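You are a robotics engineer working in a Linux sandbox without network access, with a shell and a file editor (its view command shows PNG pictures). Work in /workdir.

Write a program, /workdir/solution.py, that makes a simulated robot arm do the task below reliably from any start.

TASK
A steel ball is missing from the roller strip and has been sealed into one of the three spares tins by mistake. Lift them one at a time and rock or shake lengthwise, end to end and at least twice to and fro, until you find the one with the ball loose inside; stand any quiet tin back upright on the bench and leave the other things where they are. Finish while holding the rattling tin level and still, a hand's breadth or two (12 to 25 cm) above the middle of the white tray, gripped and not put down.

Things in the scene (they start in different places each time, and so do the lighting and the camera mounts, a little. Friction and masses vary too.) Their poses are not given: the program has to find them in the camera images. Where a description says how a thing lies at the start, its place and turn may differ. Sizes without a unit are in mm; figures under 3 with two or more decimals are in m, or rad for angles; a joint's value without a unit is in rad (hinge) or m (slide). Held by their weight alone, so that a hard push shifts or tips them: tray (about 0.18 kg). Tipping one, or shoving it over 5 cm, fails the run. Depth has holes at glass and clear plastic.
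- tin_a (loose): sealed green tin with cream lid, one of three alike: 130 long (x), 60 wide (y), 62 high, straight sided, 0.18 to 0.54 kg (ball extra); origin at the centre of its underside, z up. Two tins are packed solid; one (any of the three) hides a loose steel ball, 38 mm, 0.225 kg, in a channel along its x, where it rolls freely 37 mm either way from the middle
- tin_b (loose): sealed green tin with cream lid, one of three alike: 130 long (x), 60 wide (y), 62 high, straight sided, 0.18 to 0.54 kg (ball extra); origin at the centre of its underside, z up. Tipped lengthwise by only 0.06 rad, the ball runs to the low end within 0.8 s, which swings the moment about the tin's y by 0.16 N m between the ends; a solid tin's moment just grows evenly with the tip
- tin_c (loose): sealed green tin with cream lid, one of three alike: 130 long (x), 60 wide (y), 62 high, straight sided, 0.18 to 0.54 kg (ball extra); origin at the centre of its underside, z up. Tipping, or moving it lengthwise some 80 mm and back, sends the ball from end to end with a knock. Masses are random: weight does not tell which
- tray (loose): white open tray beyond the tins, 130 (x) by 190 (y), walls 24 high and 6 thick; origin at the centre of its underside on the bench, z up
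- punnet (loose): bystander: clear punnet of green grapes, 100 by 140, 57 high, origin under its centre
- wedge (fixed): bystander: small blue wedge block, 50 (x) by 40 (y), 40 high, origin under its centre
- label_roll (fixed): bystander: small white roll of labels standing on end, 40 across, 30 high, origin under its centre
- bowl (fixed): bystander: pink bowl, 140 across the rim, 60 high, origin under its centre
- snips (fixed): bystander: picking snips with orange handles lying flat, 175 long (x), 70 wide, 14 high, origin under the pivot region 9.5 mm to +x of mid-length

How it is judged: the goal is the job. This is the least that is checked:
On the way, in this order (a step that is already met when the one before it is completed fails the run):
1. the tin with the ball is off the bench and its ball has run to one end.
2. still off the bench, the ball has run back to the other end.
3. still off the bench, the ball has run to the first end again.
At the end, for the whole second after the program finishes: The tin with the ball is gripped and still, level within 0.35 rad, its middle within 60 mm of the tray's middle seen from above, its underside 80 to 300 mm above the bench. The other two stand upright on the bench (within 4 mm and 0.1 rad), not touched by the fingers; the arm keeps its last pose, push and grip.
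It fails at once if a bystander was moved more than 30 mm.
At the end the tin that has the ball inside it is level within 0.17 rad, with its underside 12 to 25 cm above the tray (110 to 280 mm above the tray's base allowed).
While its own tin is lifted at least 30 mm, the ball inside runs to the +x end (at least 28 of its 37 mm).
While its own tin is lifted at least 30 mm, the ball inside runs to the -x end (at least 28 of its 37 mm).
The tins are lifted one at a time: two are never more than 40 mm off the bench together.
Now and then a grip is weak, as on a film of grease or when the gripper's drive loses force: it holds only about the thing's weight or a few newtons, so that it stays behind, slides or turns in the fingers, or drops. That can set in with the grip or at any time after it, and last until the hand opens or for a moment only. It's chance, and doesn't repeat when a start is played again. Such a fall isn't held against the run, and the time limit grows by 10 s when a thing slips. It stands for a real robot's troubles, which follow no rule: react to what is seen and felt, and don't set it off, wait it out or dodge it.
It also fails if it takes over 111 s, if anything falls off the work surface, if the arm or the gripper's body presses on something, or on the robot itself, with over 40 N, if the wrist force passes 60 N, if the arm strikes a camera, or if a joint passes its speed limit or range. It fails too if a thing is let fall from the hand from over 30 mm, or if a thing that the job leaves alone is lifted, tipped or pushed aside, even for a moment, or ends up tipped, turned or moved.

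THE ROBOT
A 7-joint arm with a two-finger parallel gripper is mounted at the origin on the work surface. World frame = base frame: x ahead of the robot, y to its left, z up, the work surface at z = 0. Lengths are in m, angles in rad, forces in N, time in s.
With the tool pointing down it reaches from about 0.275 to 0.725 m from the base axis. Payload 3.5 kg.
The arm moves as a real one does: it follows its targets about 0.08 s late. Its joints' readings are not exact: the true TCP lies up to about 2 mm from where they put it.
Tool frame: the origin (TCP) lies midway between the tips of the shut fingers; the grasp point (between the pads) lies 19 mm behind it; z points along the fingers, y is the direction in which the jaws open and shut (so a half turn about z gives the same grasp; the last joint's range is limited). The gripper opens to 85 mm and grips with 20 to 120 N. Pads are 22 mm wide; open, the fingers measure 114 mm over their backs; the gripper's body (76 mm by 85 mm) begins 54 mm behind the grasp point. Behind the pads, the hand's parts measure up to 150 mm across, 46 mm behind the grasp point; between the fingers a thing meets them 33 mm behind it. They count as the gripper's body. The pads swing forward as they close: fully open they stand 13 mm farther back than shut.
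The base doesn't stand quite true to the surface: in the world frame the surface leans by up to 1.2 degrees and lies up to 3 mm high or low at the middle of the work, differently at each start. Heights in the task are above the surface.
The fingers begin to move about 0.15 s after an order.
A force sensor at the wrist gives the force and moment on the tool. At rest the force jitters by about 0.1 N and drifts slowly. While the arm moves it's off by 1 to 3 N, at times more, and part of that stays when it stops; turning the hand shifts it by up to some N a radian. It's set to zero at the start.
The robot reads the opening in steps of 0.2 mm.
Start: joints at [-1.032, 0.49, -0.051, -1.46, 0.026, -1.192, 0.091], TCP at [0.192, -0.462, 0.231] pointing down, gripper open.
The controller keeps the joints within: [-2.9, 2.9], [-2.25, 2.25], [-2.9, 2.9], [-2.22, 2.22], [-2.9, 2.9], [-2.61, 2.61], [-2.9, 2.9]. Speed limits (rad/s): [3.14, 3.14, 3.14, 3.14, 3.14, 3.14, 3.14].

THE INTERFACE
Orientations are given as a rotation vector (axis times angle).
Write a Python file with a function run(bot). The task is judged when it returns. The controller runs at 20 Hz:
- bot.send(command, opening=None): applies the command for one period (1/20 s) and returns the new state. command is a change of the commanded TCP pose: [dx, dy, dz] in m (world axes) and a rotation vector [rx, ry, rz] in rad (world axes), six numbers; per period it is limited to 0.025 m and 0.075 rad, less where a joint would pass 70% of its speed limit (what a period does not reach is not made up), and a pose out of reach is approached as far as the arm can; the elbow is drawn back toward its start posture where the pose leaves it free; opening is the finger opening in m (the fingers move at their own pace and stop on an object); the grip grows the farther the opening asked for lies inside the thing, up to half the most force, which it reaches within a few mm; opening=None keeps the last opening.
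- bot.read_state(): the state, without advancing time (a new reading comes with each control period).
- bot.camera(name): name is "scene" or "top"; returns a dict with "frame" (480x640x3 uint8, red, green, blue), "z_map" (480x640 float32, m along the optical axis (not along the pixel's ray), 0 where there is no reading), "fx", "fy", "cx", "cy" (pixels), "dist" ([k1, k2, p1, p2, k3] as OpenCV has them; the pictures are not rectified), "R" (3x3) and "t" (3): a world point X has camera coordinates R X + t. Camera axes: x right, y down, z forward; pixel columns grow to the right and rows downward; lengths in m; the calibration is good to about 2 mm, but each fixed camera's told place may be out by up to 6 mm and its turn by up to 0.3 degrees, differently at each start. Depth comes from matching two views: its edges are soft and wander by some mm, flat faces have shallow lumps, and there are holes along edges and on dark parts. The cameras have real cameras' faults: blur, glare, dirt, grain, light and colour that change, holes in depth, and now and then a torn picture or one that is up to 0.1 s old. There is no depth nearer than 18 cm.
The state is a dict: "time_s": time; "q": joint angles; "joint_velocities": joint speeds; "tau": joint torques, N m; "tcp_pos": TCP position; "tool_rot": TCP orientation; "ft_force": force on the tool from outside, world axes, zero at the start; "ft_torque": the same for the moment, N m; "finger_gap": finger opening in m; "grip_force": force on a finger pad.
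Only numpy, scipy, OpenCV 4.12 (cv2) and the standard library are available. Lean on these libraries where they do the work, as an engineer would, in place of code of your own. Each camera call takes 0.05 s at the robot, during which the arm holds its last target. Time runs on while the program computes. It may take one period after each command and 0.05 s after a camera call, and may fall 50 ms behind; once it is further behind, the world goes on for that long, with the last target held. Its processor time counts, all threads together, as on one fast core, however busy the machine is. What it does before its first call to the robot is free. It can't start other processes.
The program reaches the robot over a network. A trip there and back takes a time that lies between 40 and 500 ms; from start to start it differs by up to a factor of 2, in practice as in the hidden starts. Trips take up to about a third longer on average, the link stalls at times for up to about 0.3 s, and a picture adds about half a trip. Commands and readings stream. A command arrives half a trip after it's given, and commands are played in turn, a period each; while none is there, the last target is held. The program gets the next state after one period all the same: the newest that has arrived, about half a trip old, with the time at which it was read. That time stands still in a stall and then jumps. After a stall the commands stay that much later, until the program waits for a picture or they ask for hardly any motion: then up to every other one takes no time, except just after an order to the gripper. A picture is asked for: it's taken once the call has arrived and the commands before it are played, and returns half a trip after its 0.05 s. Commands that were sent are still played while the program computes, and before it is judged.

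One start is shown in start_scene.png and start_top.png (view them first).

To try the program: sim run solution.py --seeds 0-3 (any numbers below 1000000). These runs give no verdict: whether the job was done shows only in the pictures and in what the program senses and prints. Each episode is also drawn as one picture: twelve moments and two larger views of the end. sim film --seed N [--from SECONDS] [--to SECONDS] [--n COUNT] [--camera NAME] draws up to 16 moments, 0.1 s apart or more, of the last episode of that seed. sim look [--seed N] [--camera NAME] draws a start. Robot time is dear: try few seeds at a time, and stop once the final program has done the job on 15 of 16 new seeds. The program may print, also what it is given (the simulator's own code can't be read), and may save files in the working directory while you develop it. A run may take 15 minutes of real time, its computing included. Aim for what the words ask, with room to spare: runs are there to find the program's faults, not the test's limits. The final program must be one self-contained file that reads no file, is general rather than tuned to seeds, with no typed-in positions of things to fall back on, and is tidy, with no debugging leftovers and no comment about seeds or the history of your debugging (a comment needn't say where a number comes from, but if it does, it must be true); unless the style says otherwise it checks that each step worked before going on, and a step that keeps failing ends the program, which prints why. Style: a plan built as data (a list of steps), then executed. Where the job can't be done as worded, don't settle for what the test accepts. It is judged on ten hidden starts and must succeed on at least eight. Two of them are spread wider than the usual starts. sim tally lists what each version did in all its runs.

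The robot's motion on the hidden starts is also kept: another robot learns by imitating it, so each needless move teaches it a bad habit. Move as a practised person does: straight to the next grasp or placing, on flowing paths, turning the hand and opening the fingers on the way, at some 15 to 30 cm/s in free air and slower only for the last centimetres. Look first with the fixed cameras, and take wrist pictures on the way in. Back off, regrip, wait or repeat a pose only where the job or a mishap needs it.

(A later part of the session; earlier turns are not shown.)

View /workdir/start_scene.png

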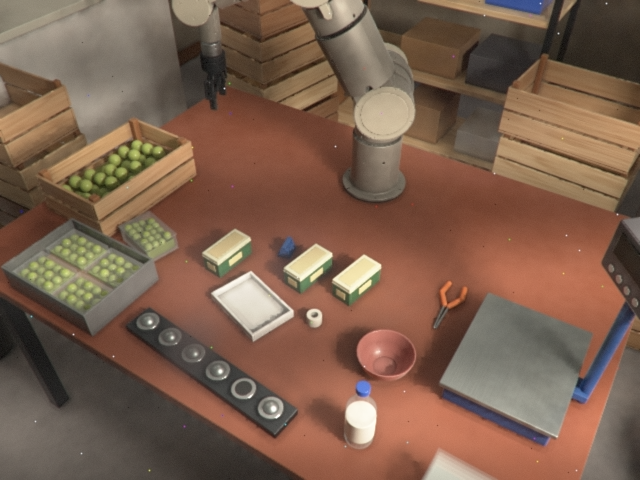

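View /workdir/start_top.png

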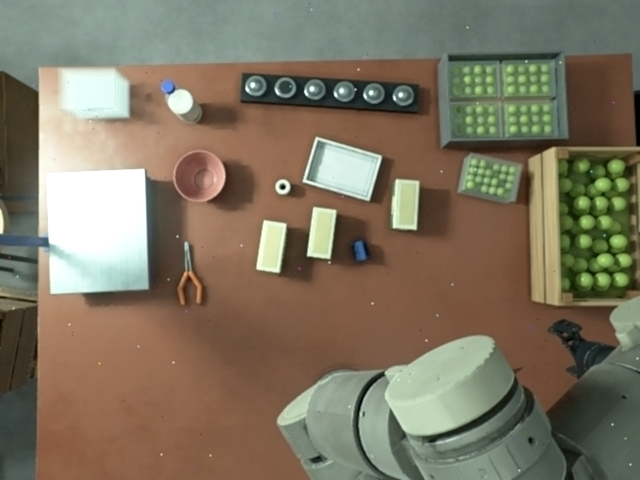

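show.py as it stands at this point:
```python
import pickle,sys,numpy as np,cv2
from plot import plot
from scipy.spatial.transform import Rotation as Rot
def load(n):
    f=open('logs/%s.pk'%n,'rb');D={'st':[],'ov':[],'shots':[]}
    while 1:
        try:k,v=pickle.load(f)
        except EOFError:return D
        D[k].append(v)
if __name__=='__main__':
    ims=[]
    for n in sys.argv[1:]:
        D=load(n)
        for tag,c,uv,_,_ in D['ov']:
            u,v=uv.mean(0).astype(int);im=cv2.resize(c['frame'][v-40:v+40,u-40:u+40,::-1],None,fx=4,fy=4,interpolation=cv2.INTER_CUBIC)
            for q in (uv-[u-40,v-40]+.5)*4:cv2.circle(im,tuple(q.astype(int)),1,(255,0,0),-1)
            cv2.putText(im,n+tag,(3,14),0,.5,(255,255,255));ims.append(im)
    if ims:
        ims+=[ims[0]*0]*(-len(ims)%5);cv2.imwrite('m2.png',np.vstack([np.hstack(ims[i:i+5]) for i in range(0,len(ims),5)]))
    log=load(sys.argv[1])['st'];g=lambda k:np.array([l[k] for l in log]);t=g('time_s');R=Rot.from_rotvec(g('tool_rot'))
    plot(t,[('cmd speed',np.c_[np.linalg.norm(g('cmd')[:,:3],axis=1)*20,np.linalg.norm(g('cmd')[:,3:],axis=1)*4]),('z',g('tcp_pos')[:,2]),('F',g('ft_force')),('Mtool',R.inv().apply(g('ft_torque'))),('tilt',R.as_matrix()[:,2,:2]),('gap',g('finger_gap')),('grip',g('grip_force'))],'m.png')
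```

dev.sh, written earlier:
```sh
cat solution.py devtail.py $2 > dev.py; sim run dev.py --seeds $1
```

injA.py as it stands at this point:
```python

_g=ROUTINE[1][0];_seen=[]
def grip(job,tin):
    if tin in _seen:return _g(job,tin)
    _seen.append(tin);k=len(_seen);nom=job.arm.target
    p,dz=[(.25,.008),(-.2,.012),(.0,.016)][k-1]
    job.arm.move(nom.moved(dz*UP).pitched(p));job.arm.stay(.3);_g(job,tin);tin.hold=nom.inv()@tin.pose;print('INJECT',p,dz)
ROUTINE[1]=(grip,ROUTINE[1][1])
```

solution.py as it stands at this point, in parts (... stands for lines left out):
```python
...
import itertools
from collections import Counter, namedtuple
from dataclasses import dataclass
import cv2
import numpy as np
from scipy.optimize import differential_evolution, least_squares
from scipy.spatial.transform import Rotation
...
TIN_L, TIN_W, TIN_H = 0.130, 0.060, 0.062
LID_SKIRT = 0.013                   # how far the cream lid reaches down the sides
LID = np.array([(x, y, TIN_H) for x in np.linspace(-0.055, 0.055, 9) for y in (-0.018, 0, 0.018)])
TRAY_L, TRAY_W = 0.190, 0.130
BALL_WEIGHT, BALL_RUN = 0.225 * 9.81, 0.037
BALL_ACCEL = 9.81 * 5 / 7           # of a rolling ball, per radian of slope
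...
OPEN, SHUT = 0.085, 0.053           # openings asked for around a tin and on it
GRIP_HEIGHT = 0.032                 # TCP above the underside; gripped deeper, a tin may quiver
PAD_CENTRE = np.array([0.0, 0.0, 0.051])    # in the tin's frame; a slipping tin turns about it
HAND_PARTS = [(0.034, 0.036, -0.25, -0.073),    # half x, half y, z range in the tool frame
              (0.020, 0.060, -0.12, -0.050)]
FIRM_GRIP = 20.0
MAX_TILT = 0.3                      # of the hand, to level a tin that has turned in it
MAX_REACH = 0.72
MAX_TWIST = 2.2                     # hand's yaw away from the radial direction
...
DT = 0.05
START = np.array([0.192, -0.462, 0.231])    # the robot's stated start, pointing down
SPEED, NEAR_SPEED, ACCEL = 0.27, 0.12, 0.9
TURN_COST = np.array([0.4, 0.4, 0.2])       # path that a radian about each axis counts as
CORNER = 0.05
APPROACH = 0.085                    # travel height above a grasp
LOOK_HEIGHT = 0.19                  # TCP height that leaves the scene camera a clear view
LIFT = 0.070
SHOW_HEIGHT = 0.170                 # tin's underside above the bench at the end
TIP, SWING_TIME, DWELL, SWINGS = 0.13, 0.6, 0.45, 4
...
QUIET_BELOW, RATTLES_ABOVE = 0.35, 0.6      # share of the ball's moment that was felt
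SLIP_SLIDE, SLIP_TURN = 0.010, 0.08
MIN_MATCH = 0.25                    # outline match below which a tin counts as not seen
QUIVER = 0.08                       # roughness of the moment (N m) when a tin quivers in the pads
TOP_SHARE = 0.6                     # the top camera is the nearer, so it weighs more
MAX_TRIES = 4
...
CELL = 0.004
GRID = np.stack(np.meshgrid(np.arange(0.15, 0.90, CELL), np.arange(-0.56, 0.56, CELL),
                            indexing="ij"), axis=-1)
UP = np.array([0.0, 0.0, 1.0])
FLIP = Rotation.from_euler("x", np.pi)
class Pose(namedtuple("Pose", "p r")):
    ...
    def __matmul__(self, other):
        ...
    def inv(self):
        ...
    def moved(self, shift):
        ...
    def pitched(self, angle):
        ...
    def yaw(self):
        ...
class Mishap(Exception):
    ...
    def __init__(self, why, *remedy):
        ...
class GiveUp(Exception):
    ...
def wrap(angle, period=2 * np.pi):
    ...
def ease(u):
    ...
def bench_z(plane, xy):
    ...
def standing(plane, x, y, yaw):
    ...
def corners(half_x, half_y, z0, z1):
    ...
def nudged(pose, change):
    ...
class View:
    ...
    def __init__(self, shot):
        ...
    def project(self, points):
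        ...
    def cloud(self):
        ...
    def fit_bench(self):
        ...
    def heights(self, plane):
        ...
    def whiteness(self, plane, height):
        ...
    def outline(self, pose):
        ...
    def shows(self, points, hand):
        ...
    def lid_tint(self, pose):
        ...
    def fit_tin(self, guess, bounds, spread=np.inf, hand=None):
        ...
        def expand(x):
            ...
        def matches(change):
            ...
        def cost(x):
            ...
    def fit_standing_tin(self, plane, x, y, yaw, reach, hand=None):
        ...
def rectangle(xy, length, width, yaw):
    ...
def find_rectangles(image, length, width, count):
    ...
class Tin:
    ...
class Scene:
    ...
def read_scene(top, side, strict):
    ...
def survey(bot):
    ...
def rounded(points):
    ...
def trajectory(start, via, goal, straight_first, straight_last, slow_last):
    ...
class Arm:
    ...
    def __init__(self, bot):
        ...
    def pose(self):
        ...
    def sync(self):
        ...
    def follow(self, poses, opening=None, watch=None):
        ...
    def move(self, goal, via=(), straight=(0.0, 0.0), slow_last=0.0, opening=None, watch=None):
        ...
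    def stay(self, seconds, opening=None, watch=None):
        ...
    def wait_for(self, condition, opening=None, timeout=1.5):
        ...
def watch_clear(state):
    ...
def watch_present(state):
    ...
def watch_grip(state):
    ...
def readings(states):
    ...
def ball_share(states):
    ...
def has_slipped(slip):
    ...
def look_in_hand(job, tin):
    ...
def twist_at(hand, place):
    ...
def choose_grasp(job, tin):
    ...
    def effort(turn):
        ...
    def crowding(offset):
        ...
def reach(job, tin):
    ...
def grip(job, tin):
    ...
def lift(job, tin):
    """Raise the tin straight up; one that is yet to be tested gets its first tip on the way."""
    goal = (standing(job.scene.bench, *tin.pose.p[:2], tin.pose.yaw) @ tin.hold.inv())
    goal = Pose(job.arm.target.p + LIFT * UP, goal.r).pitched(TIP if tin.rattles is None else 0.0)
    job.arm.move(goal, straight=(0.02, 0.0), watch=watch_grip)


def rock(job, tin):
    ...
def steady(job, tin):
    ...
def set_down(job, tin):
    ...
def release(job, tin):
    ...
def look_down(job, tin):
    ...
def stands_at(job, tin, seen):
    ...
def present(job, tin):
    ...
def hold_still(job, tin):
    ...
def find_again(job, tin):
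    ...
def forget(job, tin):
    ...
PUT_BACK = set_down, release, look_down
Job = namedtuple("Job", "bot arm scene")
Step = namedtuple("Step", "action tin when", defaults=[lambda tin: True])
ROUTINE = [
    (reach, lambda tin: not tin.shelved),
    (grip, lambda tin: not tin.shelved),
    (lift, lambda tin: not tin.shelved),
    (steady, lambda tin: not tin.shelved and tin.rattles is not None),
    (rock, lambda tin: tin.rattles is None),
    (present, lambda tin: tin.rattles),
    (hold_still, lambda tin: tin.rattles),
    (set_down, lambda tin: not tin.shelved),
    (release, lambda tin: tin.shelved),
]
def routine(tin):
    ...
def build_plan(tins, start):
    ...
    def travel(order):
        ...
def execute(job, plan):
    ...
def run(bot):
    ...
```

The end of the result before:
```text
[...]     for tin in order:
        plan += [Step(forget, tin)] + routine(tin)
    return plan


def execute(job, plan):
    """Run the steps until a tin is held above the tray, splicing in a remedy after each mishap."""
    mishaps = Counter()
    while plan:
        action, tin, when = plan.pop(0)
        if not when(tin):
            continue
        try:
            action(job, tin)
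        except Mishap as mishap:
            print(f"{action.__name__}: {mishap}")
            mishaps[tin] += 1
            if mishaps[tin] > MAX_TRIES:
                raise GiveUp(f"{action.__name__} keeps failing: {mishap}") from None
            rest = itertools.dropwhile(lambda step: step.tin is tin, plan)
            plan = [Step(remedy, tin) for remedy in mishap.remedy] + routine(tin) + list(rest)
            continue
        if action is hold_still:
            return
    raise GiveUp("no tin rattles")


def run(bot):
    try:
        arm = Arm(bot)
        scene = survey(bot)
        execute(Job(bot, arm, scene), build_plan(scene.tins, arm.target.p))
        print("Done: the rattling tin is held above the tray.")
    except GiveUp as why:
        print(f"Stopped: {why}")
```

```bash
cd /workdir; python3 - <<'E'
exec(open('ed.py').read())
rep('''    goal = (standing(job.scene.bench, *tin.pose.p[:2], tin.pose.yaw) @ tin.hold.inv())
    goal = Pose(job.arm.target.p + LIFT * UP, goal.r)''','''    level = standing(job.scene.bench, *tin.pose.p[:2], tin.pose.yaw) @ tin.hold.inv()
    goal = Pose(job.arm.target.p + LIFT * UP, level.r)''')
save()
E
sed -i 's/\[(.25,.008),(-.2,.012),(.0,.016)\]/[(.0,.011),(-.25,.005),(.15,.006)]/' injA.py; sh dev.sh 5 injA.py | grep -v -E "drawn|tins \["; sh dev.sh 15 | tee o.txt| grep -v drawn; python3 show.py $(grep -o "log [0-9]*" o.txt | cut -c5-)
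```

View /workdir/m.png

```text
seed 5: ran (61.13 s, 0.38 s of it while the program computed)
  peaks (forces smoothed over 0.04 s; joint_speed as a share of its limit): {'wrist_N': 25.54, 'joint_speed': 0.35}
  printed:
    log 29989
    INJECT 0.0 0.011
       fit [  0.1  -2.2 -13.8] [0.    0.011 0.   ] 0.7
    rock: felt 0.05 of a ball's moment
    set_down: the tin was stood down after a slip
       fit [ 0.9 -0.1  0. ] [ 0.     0.    -0.019] 0.64
    INJECT -0.25 0.005
       fit [ 0.  -0.4 -2.5] [0.   0.23 0.  ] 0.7
    rock: felt 0.10 of a ball's moment
    rock: the tin slipped while it was rocked
       fit [4.5 2.  0. ] [ 0.     0.    -0.003] 0.75
       fit [-2.6  1.1  1.7] [ 0.    -0.013  0.   ] 0.71
    rock: felt 0.07 of a ball's moment
    INJECT 0.15 0.006
       fit [-2.6  1.9 -6.3] [ 0.    -0.176  0.   ] 0.72
    rock: felt 0.20 of a ball's moment
    rock: the tin slipped while it was rocked
       fit [-5.   1.9  0. ] [0.    0.    0.025] 0.73
       fit [ 0.5  0.  -1.9] [0.    0.013 0.   ] 0.73
    rock: felt 1.05 of a ball's moment
       fit [-1.5  1.2 -1.9] [0.    0.009 0.   ] 0.53
    Done: the rattling tin is held above the tray.
    still mm [0.5 0.1 0. ] Mstd [0.01 0.01 0.  ] gap 0.0588
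    reach@0.0 grip@4.0 lift@4.6 rock@5.3 set_down@10.4 release@12.4 look_down@12.9 release@13.5 reach@13.5 grip@16.6 lift@17.3 rock@18.3 set_down@23.4 release@25.4 look_down@25.9 reach@26.4 grip@27.3 lift@27.9 rock@28.6 set_down@33.7 release@35.0 reach@35.4 grip@38.5 lift@39.3 rock@39.9 set_down@44.9 release@46.7 look_down@47.2 reach@47.7 grip@48.5 lift@49.1 rock@49.8 present@54.8 hold_still@57.4 steady@57.4
    end [ 0.682 -0.106  0.202] [-0.16  0.94  0.27 -0.68 -0.21 -1.54  0.09]
1 run
seed 15: ran (14.26 s, 0.17 s of it while the program computed)
  peaks (forces smoothed over 0.04 s; joint_speed as a share of its limit): {'wrist_N': 10.98, 'joint_speed': 0.28}
  printed:
    log 31037
    tins [([0.469, -0.111, -0.003], 2.2), ([0.419, 0.044, -0.001], -0.04), ([0.45, 0.408, 0.006], 0.93)] tray [0.61  0.084]
       fit [-2.  -2.5  0.1] [0.   0.01 0.  ] 0.72
    rock: felt 0.86 of a ball's moment
       fit [-3.5 -1.   1. ] [0.    0.007 0.   ] 0.61
    Done: the rattling tin is held above the tray.
    still mm [0.3 0.1 0. ] Mstd [0.   0.01 0.  ] gap 0.0588
    reach@0.0 grip@3.1 lift@3.7 rock@4.4 present@9.3 hold_still@10.8 steady@10.8
    end [0.611 0.084 0.204] [ 0.18  0.74  0.1  -1.08 -0.07 -1.32  1.21]
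1 run
```

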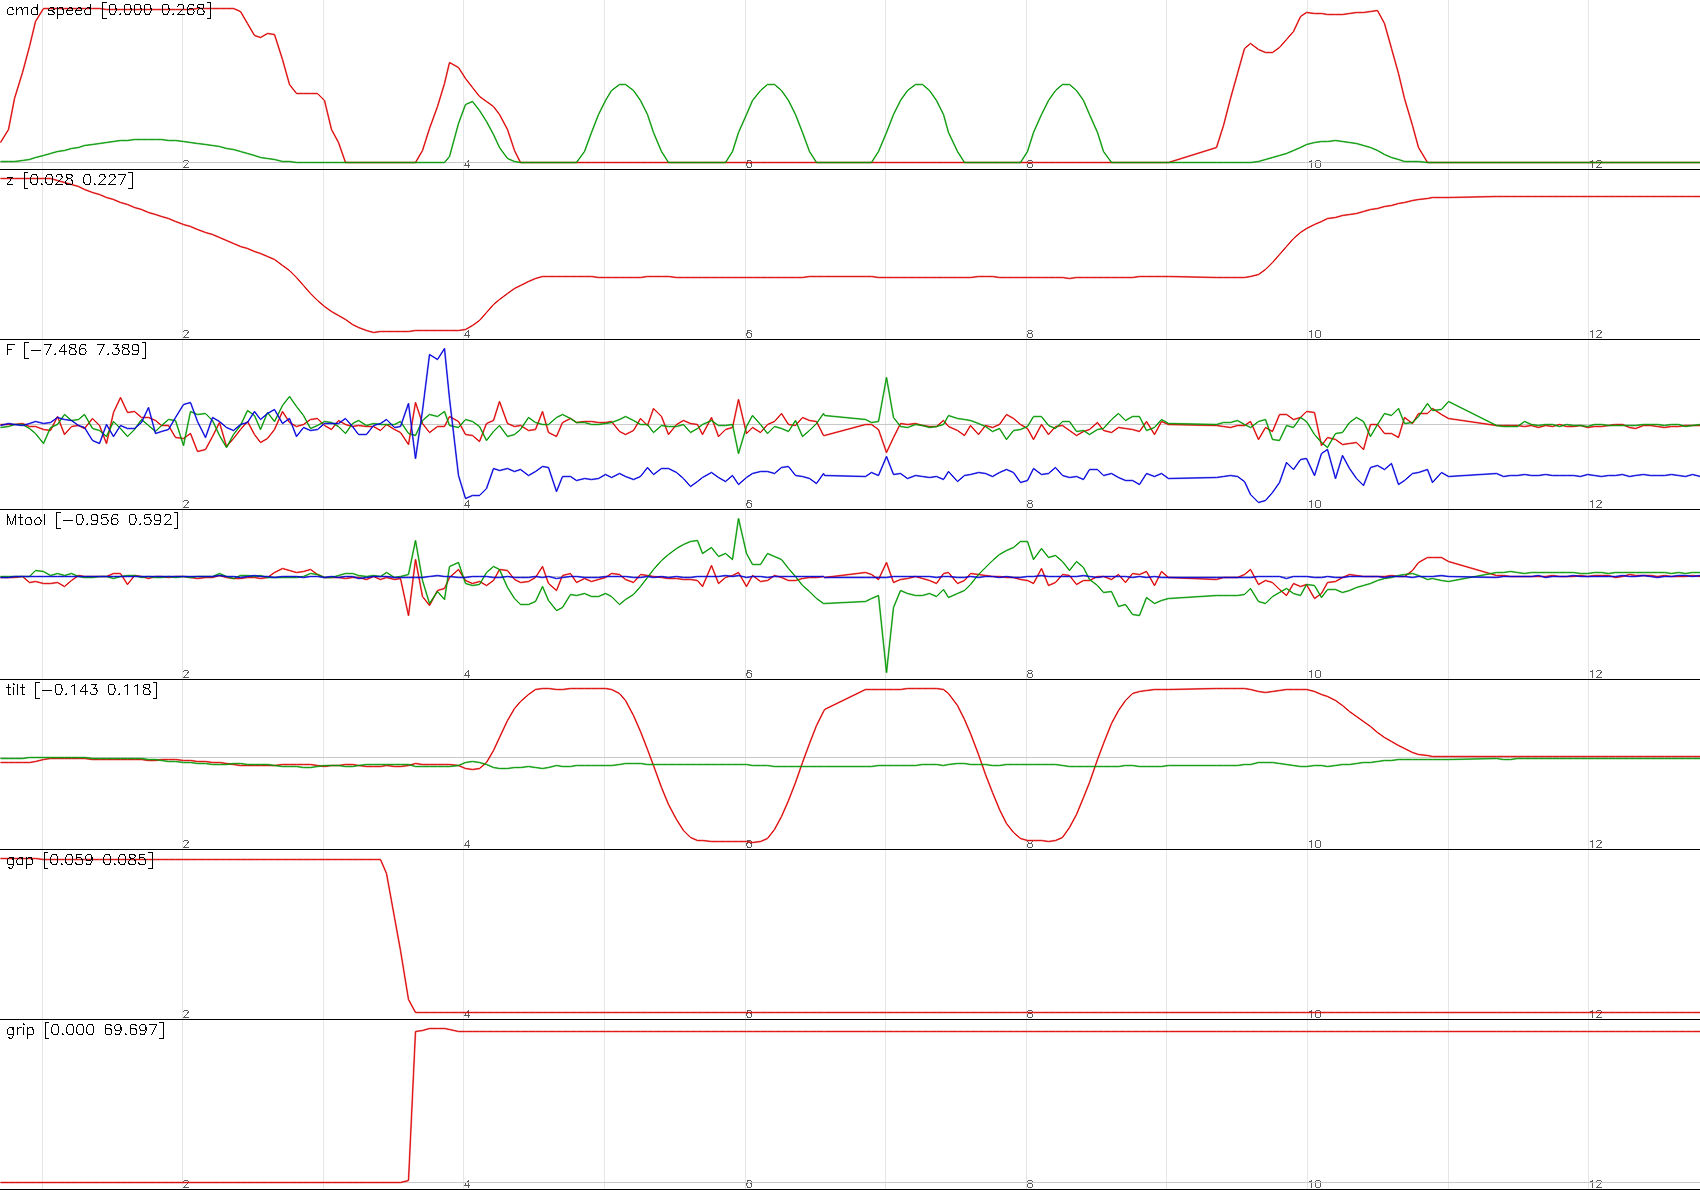

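```bash
cd /workdir; sim run solution.py --seeds 100-107 | grep -v "printed:"
```

```text
seed 100: ran (44.26 s, 0.33 s of it while the program computed)
  peaks (forces smoothed over 0.04 s; joint_speed as a share of its limit): {'wrist_N': 39.72, 'joint_speed': 0.35}
    rock: felt 0.02 of a ball's moment
    rock: felt 0.14 of a ball's moment
    rock: felt 0.99 of a ball's moment
    hold_still: the tin slipped while it was carried
    lift: the grip has gone weak
    Done: the rattling tin is held above the tray.
seed 101: ran (22.03 s, 0.35 s of it while the program computed)
  peaks (forces smoothed over 0.04 s; joint_speed as a share of its limit): {'wrist_N': 12.6, 'joint_speed': 0.34}
    rock: felt 0.92 of a ball's moment
    hold_still: the tin slipped while it was carried
    Done: the rattling tin is held above the tray.
seed 102: ran (56.71 s, 0.4 s of it while the program computed)
  peaks (forces smoothed over 0.04 s; joint_speed as a share of its limit): {'wrist_N': 15.26, 'joint_speed': 0.56}
    rock: felt 0.10 of a ball's moment
    rock: felt 0.90 of a ball's moment
    hold_still: the tin slipped while it was carried
    hold_still: the tin slipped while it was carried
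    hold_still: the tin slipped while it was carried
    hold_still: the tin slipped while it was carried
    hold_still: the tin slipped while it was carried
    Stopped: hold_still keeps failing: the tin slipped while it was carried
seed 103: ran (12.98 s, 0.13 s of it while the program computed)
  peaks (forces smoothed over 0.04 s; joint_speed as a share of its limit): {'wrist_N': 11.65, 'joint_speed': 0.34}
    rock: felt 0.94 of a ball's moment
    Done: the rattling tin is held above the tray.
seed 104: ran (33.33 s, 0.28 s of it while the program computed)
  peaks (forces smoothed over 0.04 s; joint_speed as a share of its limit): {'wrist_N': 15.44, 'joint_speed': 0.34}
    rock: felt 0.06 of a ball's moment
    rock: felt 0.09 of a ball's moment
    rock: felt 0.90 of a ball's moment
    Done: the rattling tin is held above the tray.
seed 105: ran (12.95 s, 0.2 s of it while the program computed)
  peaks (forces smoothed over 0.04 s; joint_speed as a share of its limit): {'wrist_N': 10.27, 'joint_speed': 0.28}
    rock: felt 1.05 of a ball's moment
    Done: the rattling tin is held above the tray.
seed 106: ran (14.01 s, 0.42 s of it while the program computed)
  peaks (forces smoothed over 0.04 s; joint_speed as a share of its limit): {'wrist_N': 14.03, 'joint_speed': 0.35}
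    rock: felt 0.97 of a ball's moment
    Done: the rattling tin is held above the tray.
seed 107: ran (12.92 s, 0.25 s of it while the program computed)
  peaks (forces smoothed over 0.04 s; joint_speed as a share of its limit): {'wrist_N': 10.48, 'joint_speed': 0.26}
    rock: felt 1.06 of a ball's moment
    Done: the rattling tin is held above the tray.
seed 100 drawn, picture: /workdir/pics/film_59_100.png
seed 101 drawn, picture: /workdir/pics/film_59_101.png
seed 102 drawn, picture: /workdir/pics/film_59_102.png
seed 103 drawn, picture: /workdir/pics/film_59_103.png
seed 104 drawn, picture: /workdir/pics/film_59_104.png
seed 105 drawn, picture: /workdir/pics/film_59_105.png
seed 106 drawn, picture: /workdir/pics/film_59_106.png
seed 107 drawn, picture: /workdir/pics/film_59_107.png
8 run
```

```bash
cd /workdir; sh dev.sh 100-102 | tee o.txt| grep -v -E "drawn|reach@"; python3 show.py $(grep -o "log [0-9]*" o.txt | cut -c5- | tac)
```

View /workdir/m2.png

```text
seed 100: ran (34.36 s, 0.36 s of it while the program computed)
  peaks (forces smoothed over 0.04 s; joint_speed as a share of its limit): {'wrist_N': 13.03, 'joint_speed': 0.35}
  printed:
    log 7346
    tins [([0.471, -0.213, 0.002], 2.69), ([0.533, -0.037, 0.0], 0.74), ([0.416, 0.271, 0.0], 2.97)] tray [0.65  0.132]
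       fit [-2.   2.3  1.7] [0.    0.011 0.   ] 0.61
    rock: felt 0.01 of a ball's moment
       fit [ 0.  -0.8 -0.7] [0.    0.009 0.   ] 0.69
    rock: felt 0.17 of a ball's moment
       fit [-3.2  2.2  0.1] [ 0.    -0.015  0.   ] 0.59
    rock: felt 1.05 of a ball's moment
       fit [ 1.9  4.6 -0.8] [0.    0.038 0.   ] 0.42
    Done: the rattling tin is held above the tray.
    still mm [0.4 0.2 0. ] Mstd [0. 0. 0.] gap 0.0588
    end [0.651 0.132 0.201] [ 0.21  0.86  0.19 -0.85 -0.14 -1.44  0.52]
seed 101: ran (14.99 s, 0.32 s of it while the program computed)
  peaks (forces smoothed over 0.04 s; joint_speed as a share of its limit): {'wrist_N': 8.4, 'joint_speed': 0.34}
  printed:
    log 7348
    tins [([0.413, 0.375, -0.006], 0.53), ([0.427, -0.037, -0.002], 2.94), ([0.553, -0.294, 0.003], 1.02)] tray [ 0.638 -0.004]
       fit [ 0.5 -2.2  0.7] [0.    0.019 0.   ] 0.75
    rock: felt 1.03 of a ball's moment
       fit [-0.8  0.3  1.9] [0.   0.08 0.  ] 0.57
    Done: the rattling tin is held above the tray.
    still mm [0.6 0.  0.7] Mstd [0.   0.01 0.01] gap 0.0588
    end [ 0.639 -0.003  0.204] [ 0.01  0.78  0.17 -0.99 -0.12 -1.38  2.27]
seed 102: ran (56.81 s, 0.25 s of it while the program computed)
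  peaks (forces smoothed over 0.04 s; joint_speed as a share of its limit): {'wrist_N': 13.84, 'joint_speed': 0.55}
  printed:
    log 7347
    tins [([0.534, -0.218, -0.005], 0.16), ([0.468, 0.027, -0.002], 0.47), ([0.482, 0.327, 0.003], 0.05)] tray [ 0.71 -0.1 ]
       fit [ 1.4 -1.4 -0.6] [0.    0.018 0.   ] 0.65
    rock: felt 0.10 of a ball's moment
       fit [-3.6  1.6 -2.3] [0.    0.014 0.   ] 0.71
    rock: felt 0.88 of a ball's moment
       fit [-1.5  3.  -1.9] [ 0.    -0.122  0.   ] 0.4
    hold_still: the tin slipped while it was carried
       fit [-3.4  0.7  0. ] [ 0.  0. -0.] 0.67
       fit [-1.4  0.9 -1.9] [0.    0.019 0.   ] 0.71
       fit [-1.3  2.3 -1.5] [ 0.    -0.112  0.   ] 0.39
    hold_still: the tin slipped while it was carried
       fit [-1.5  0.2  0. ] [ 0.    0.   -0.01] 0.7
       fit [-2.6  0.4 -0.7] [0.   0.05 0.  ] 0.71
       fit [-2.3  2.1 -1.8] [ 0.    -0.104  0.   ] 0.39
    hold_still: the tin slipped while it was carried
       fit [-0.9 -0.   0. ] [ 0.     0.    -0.001] 0.7
       fit [-1.7  0.8 -1.8] [0.    0.014 0.   ] 0.7
       fit [-2.5  1.9 -2.4] [ 0.    -0.119  0.   ] 0.4
    hold_still: the tin slipped while it was carried
       fit [-1.8  1.   0. ] [ 0.    0.   -0.01] 0.69
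       fit [-1.6  0.1 -2.2] [0.    0.007 0.   ] 0.7
       fit [-2.   1.9 -4.3] [ 0.    -0.152  0.   ] 0.39
    hold_still: the tin slipped while it was carried
    Stopped: hold_still keeps failing: the tin slipped while it was carried
    still mm [1.  0.4 0.5] Mstd [0.01 0.01 0.  ] gap 0.059
    end [ 0.711 -0.101  0.2  ] [-0.17  1.03  0.45 -0.46 -0.39 -1.69 -0.42]
3 run
```

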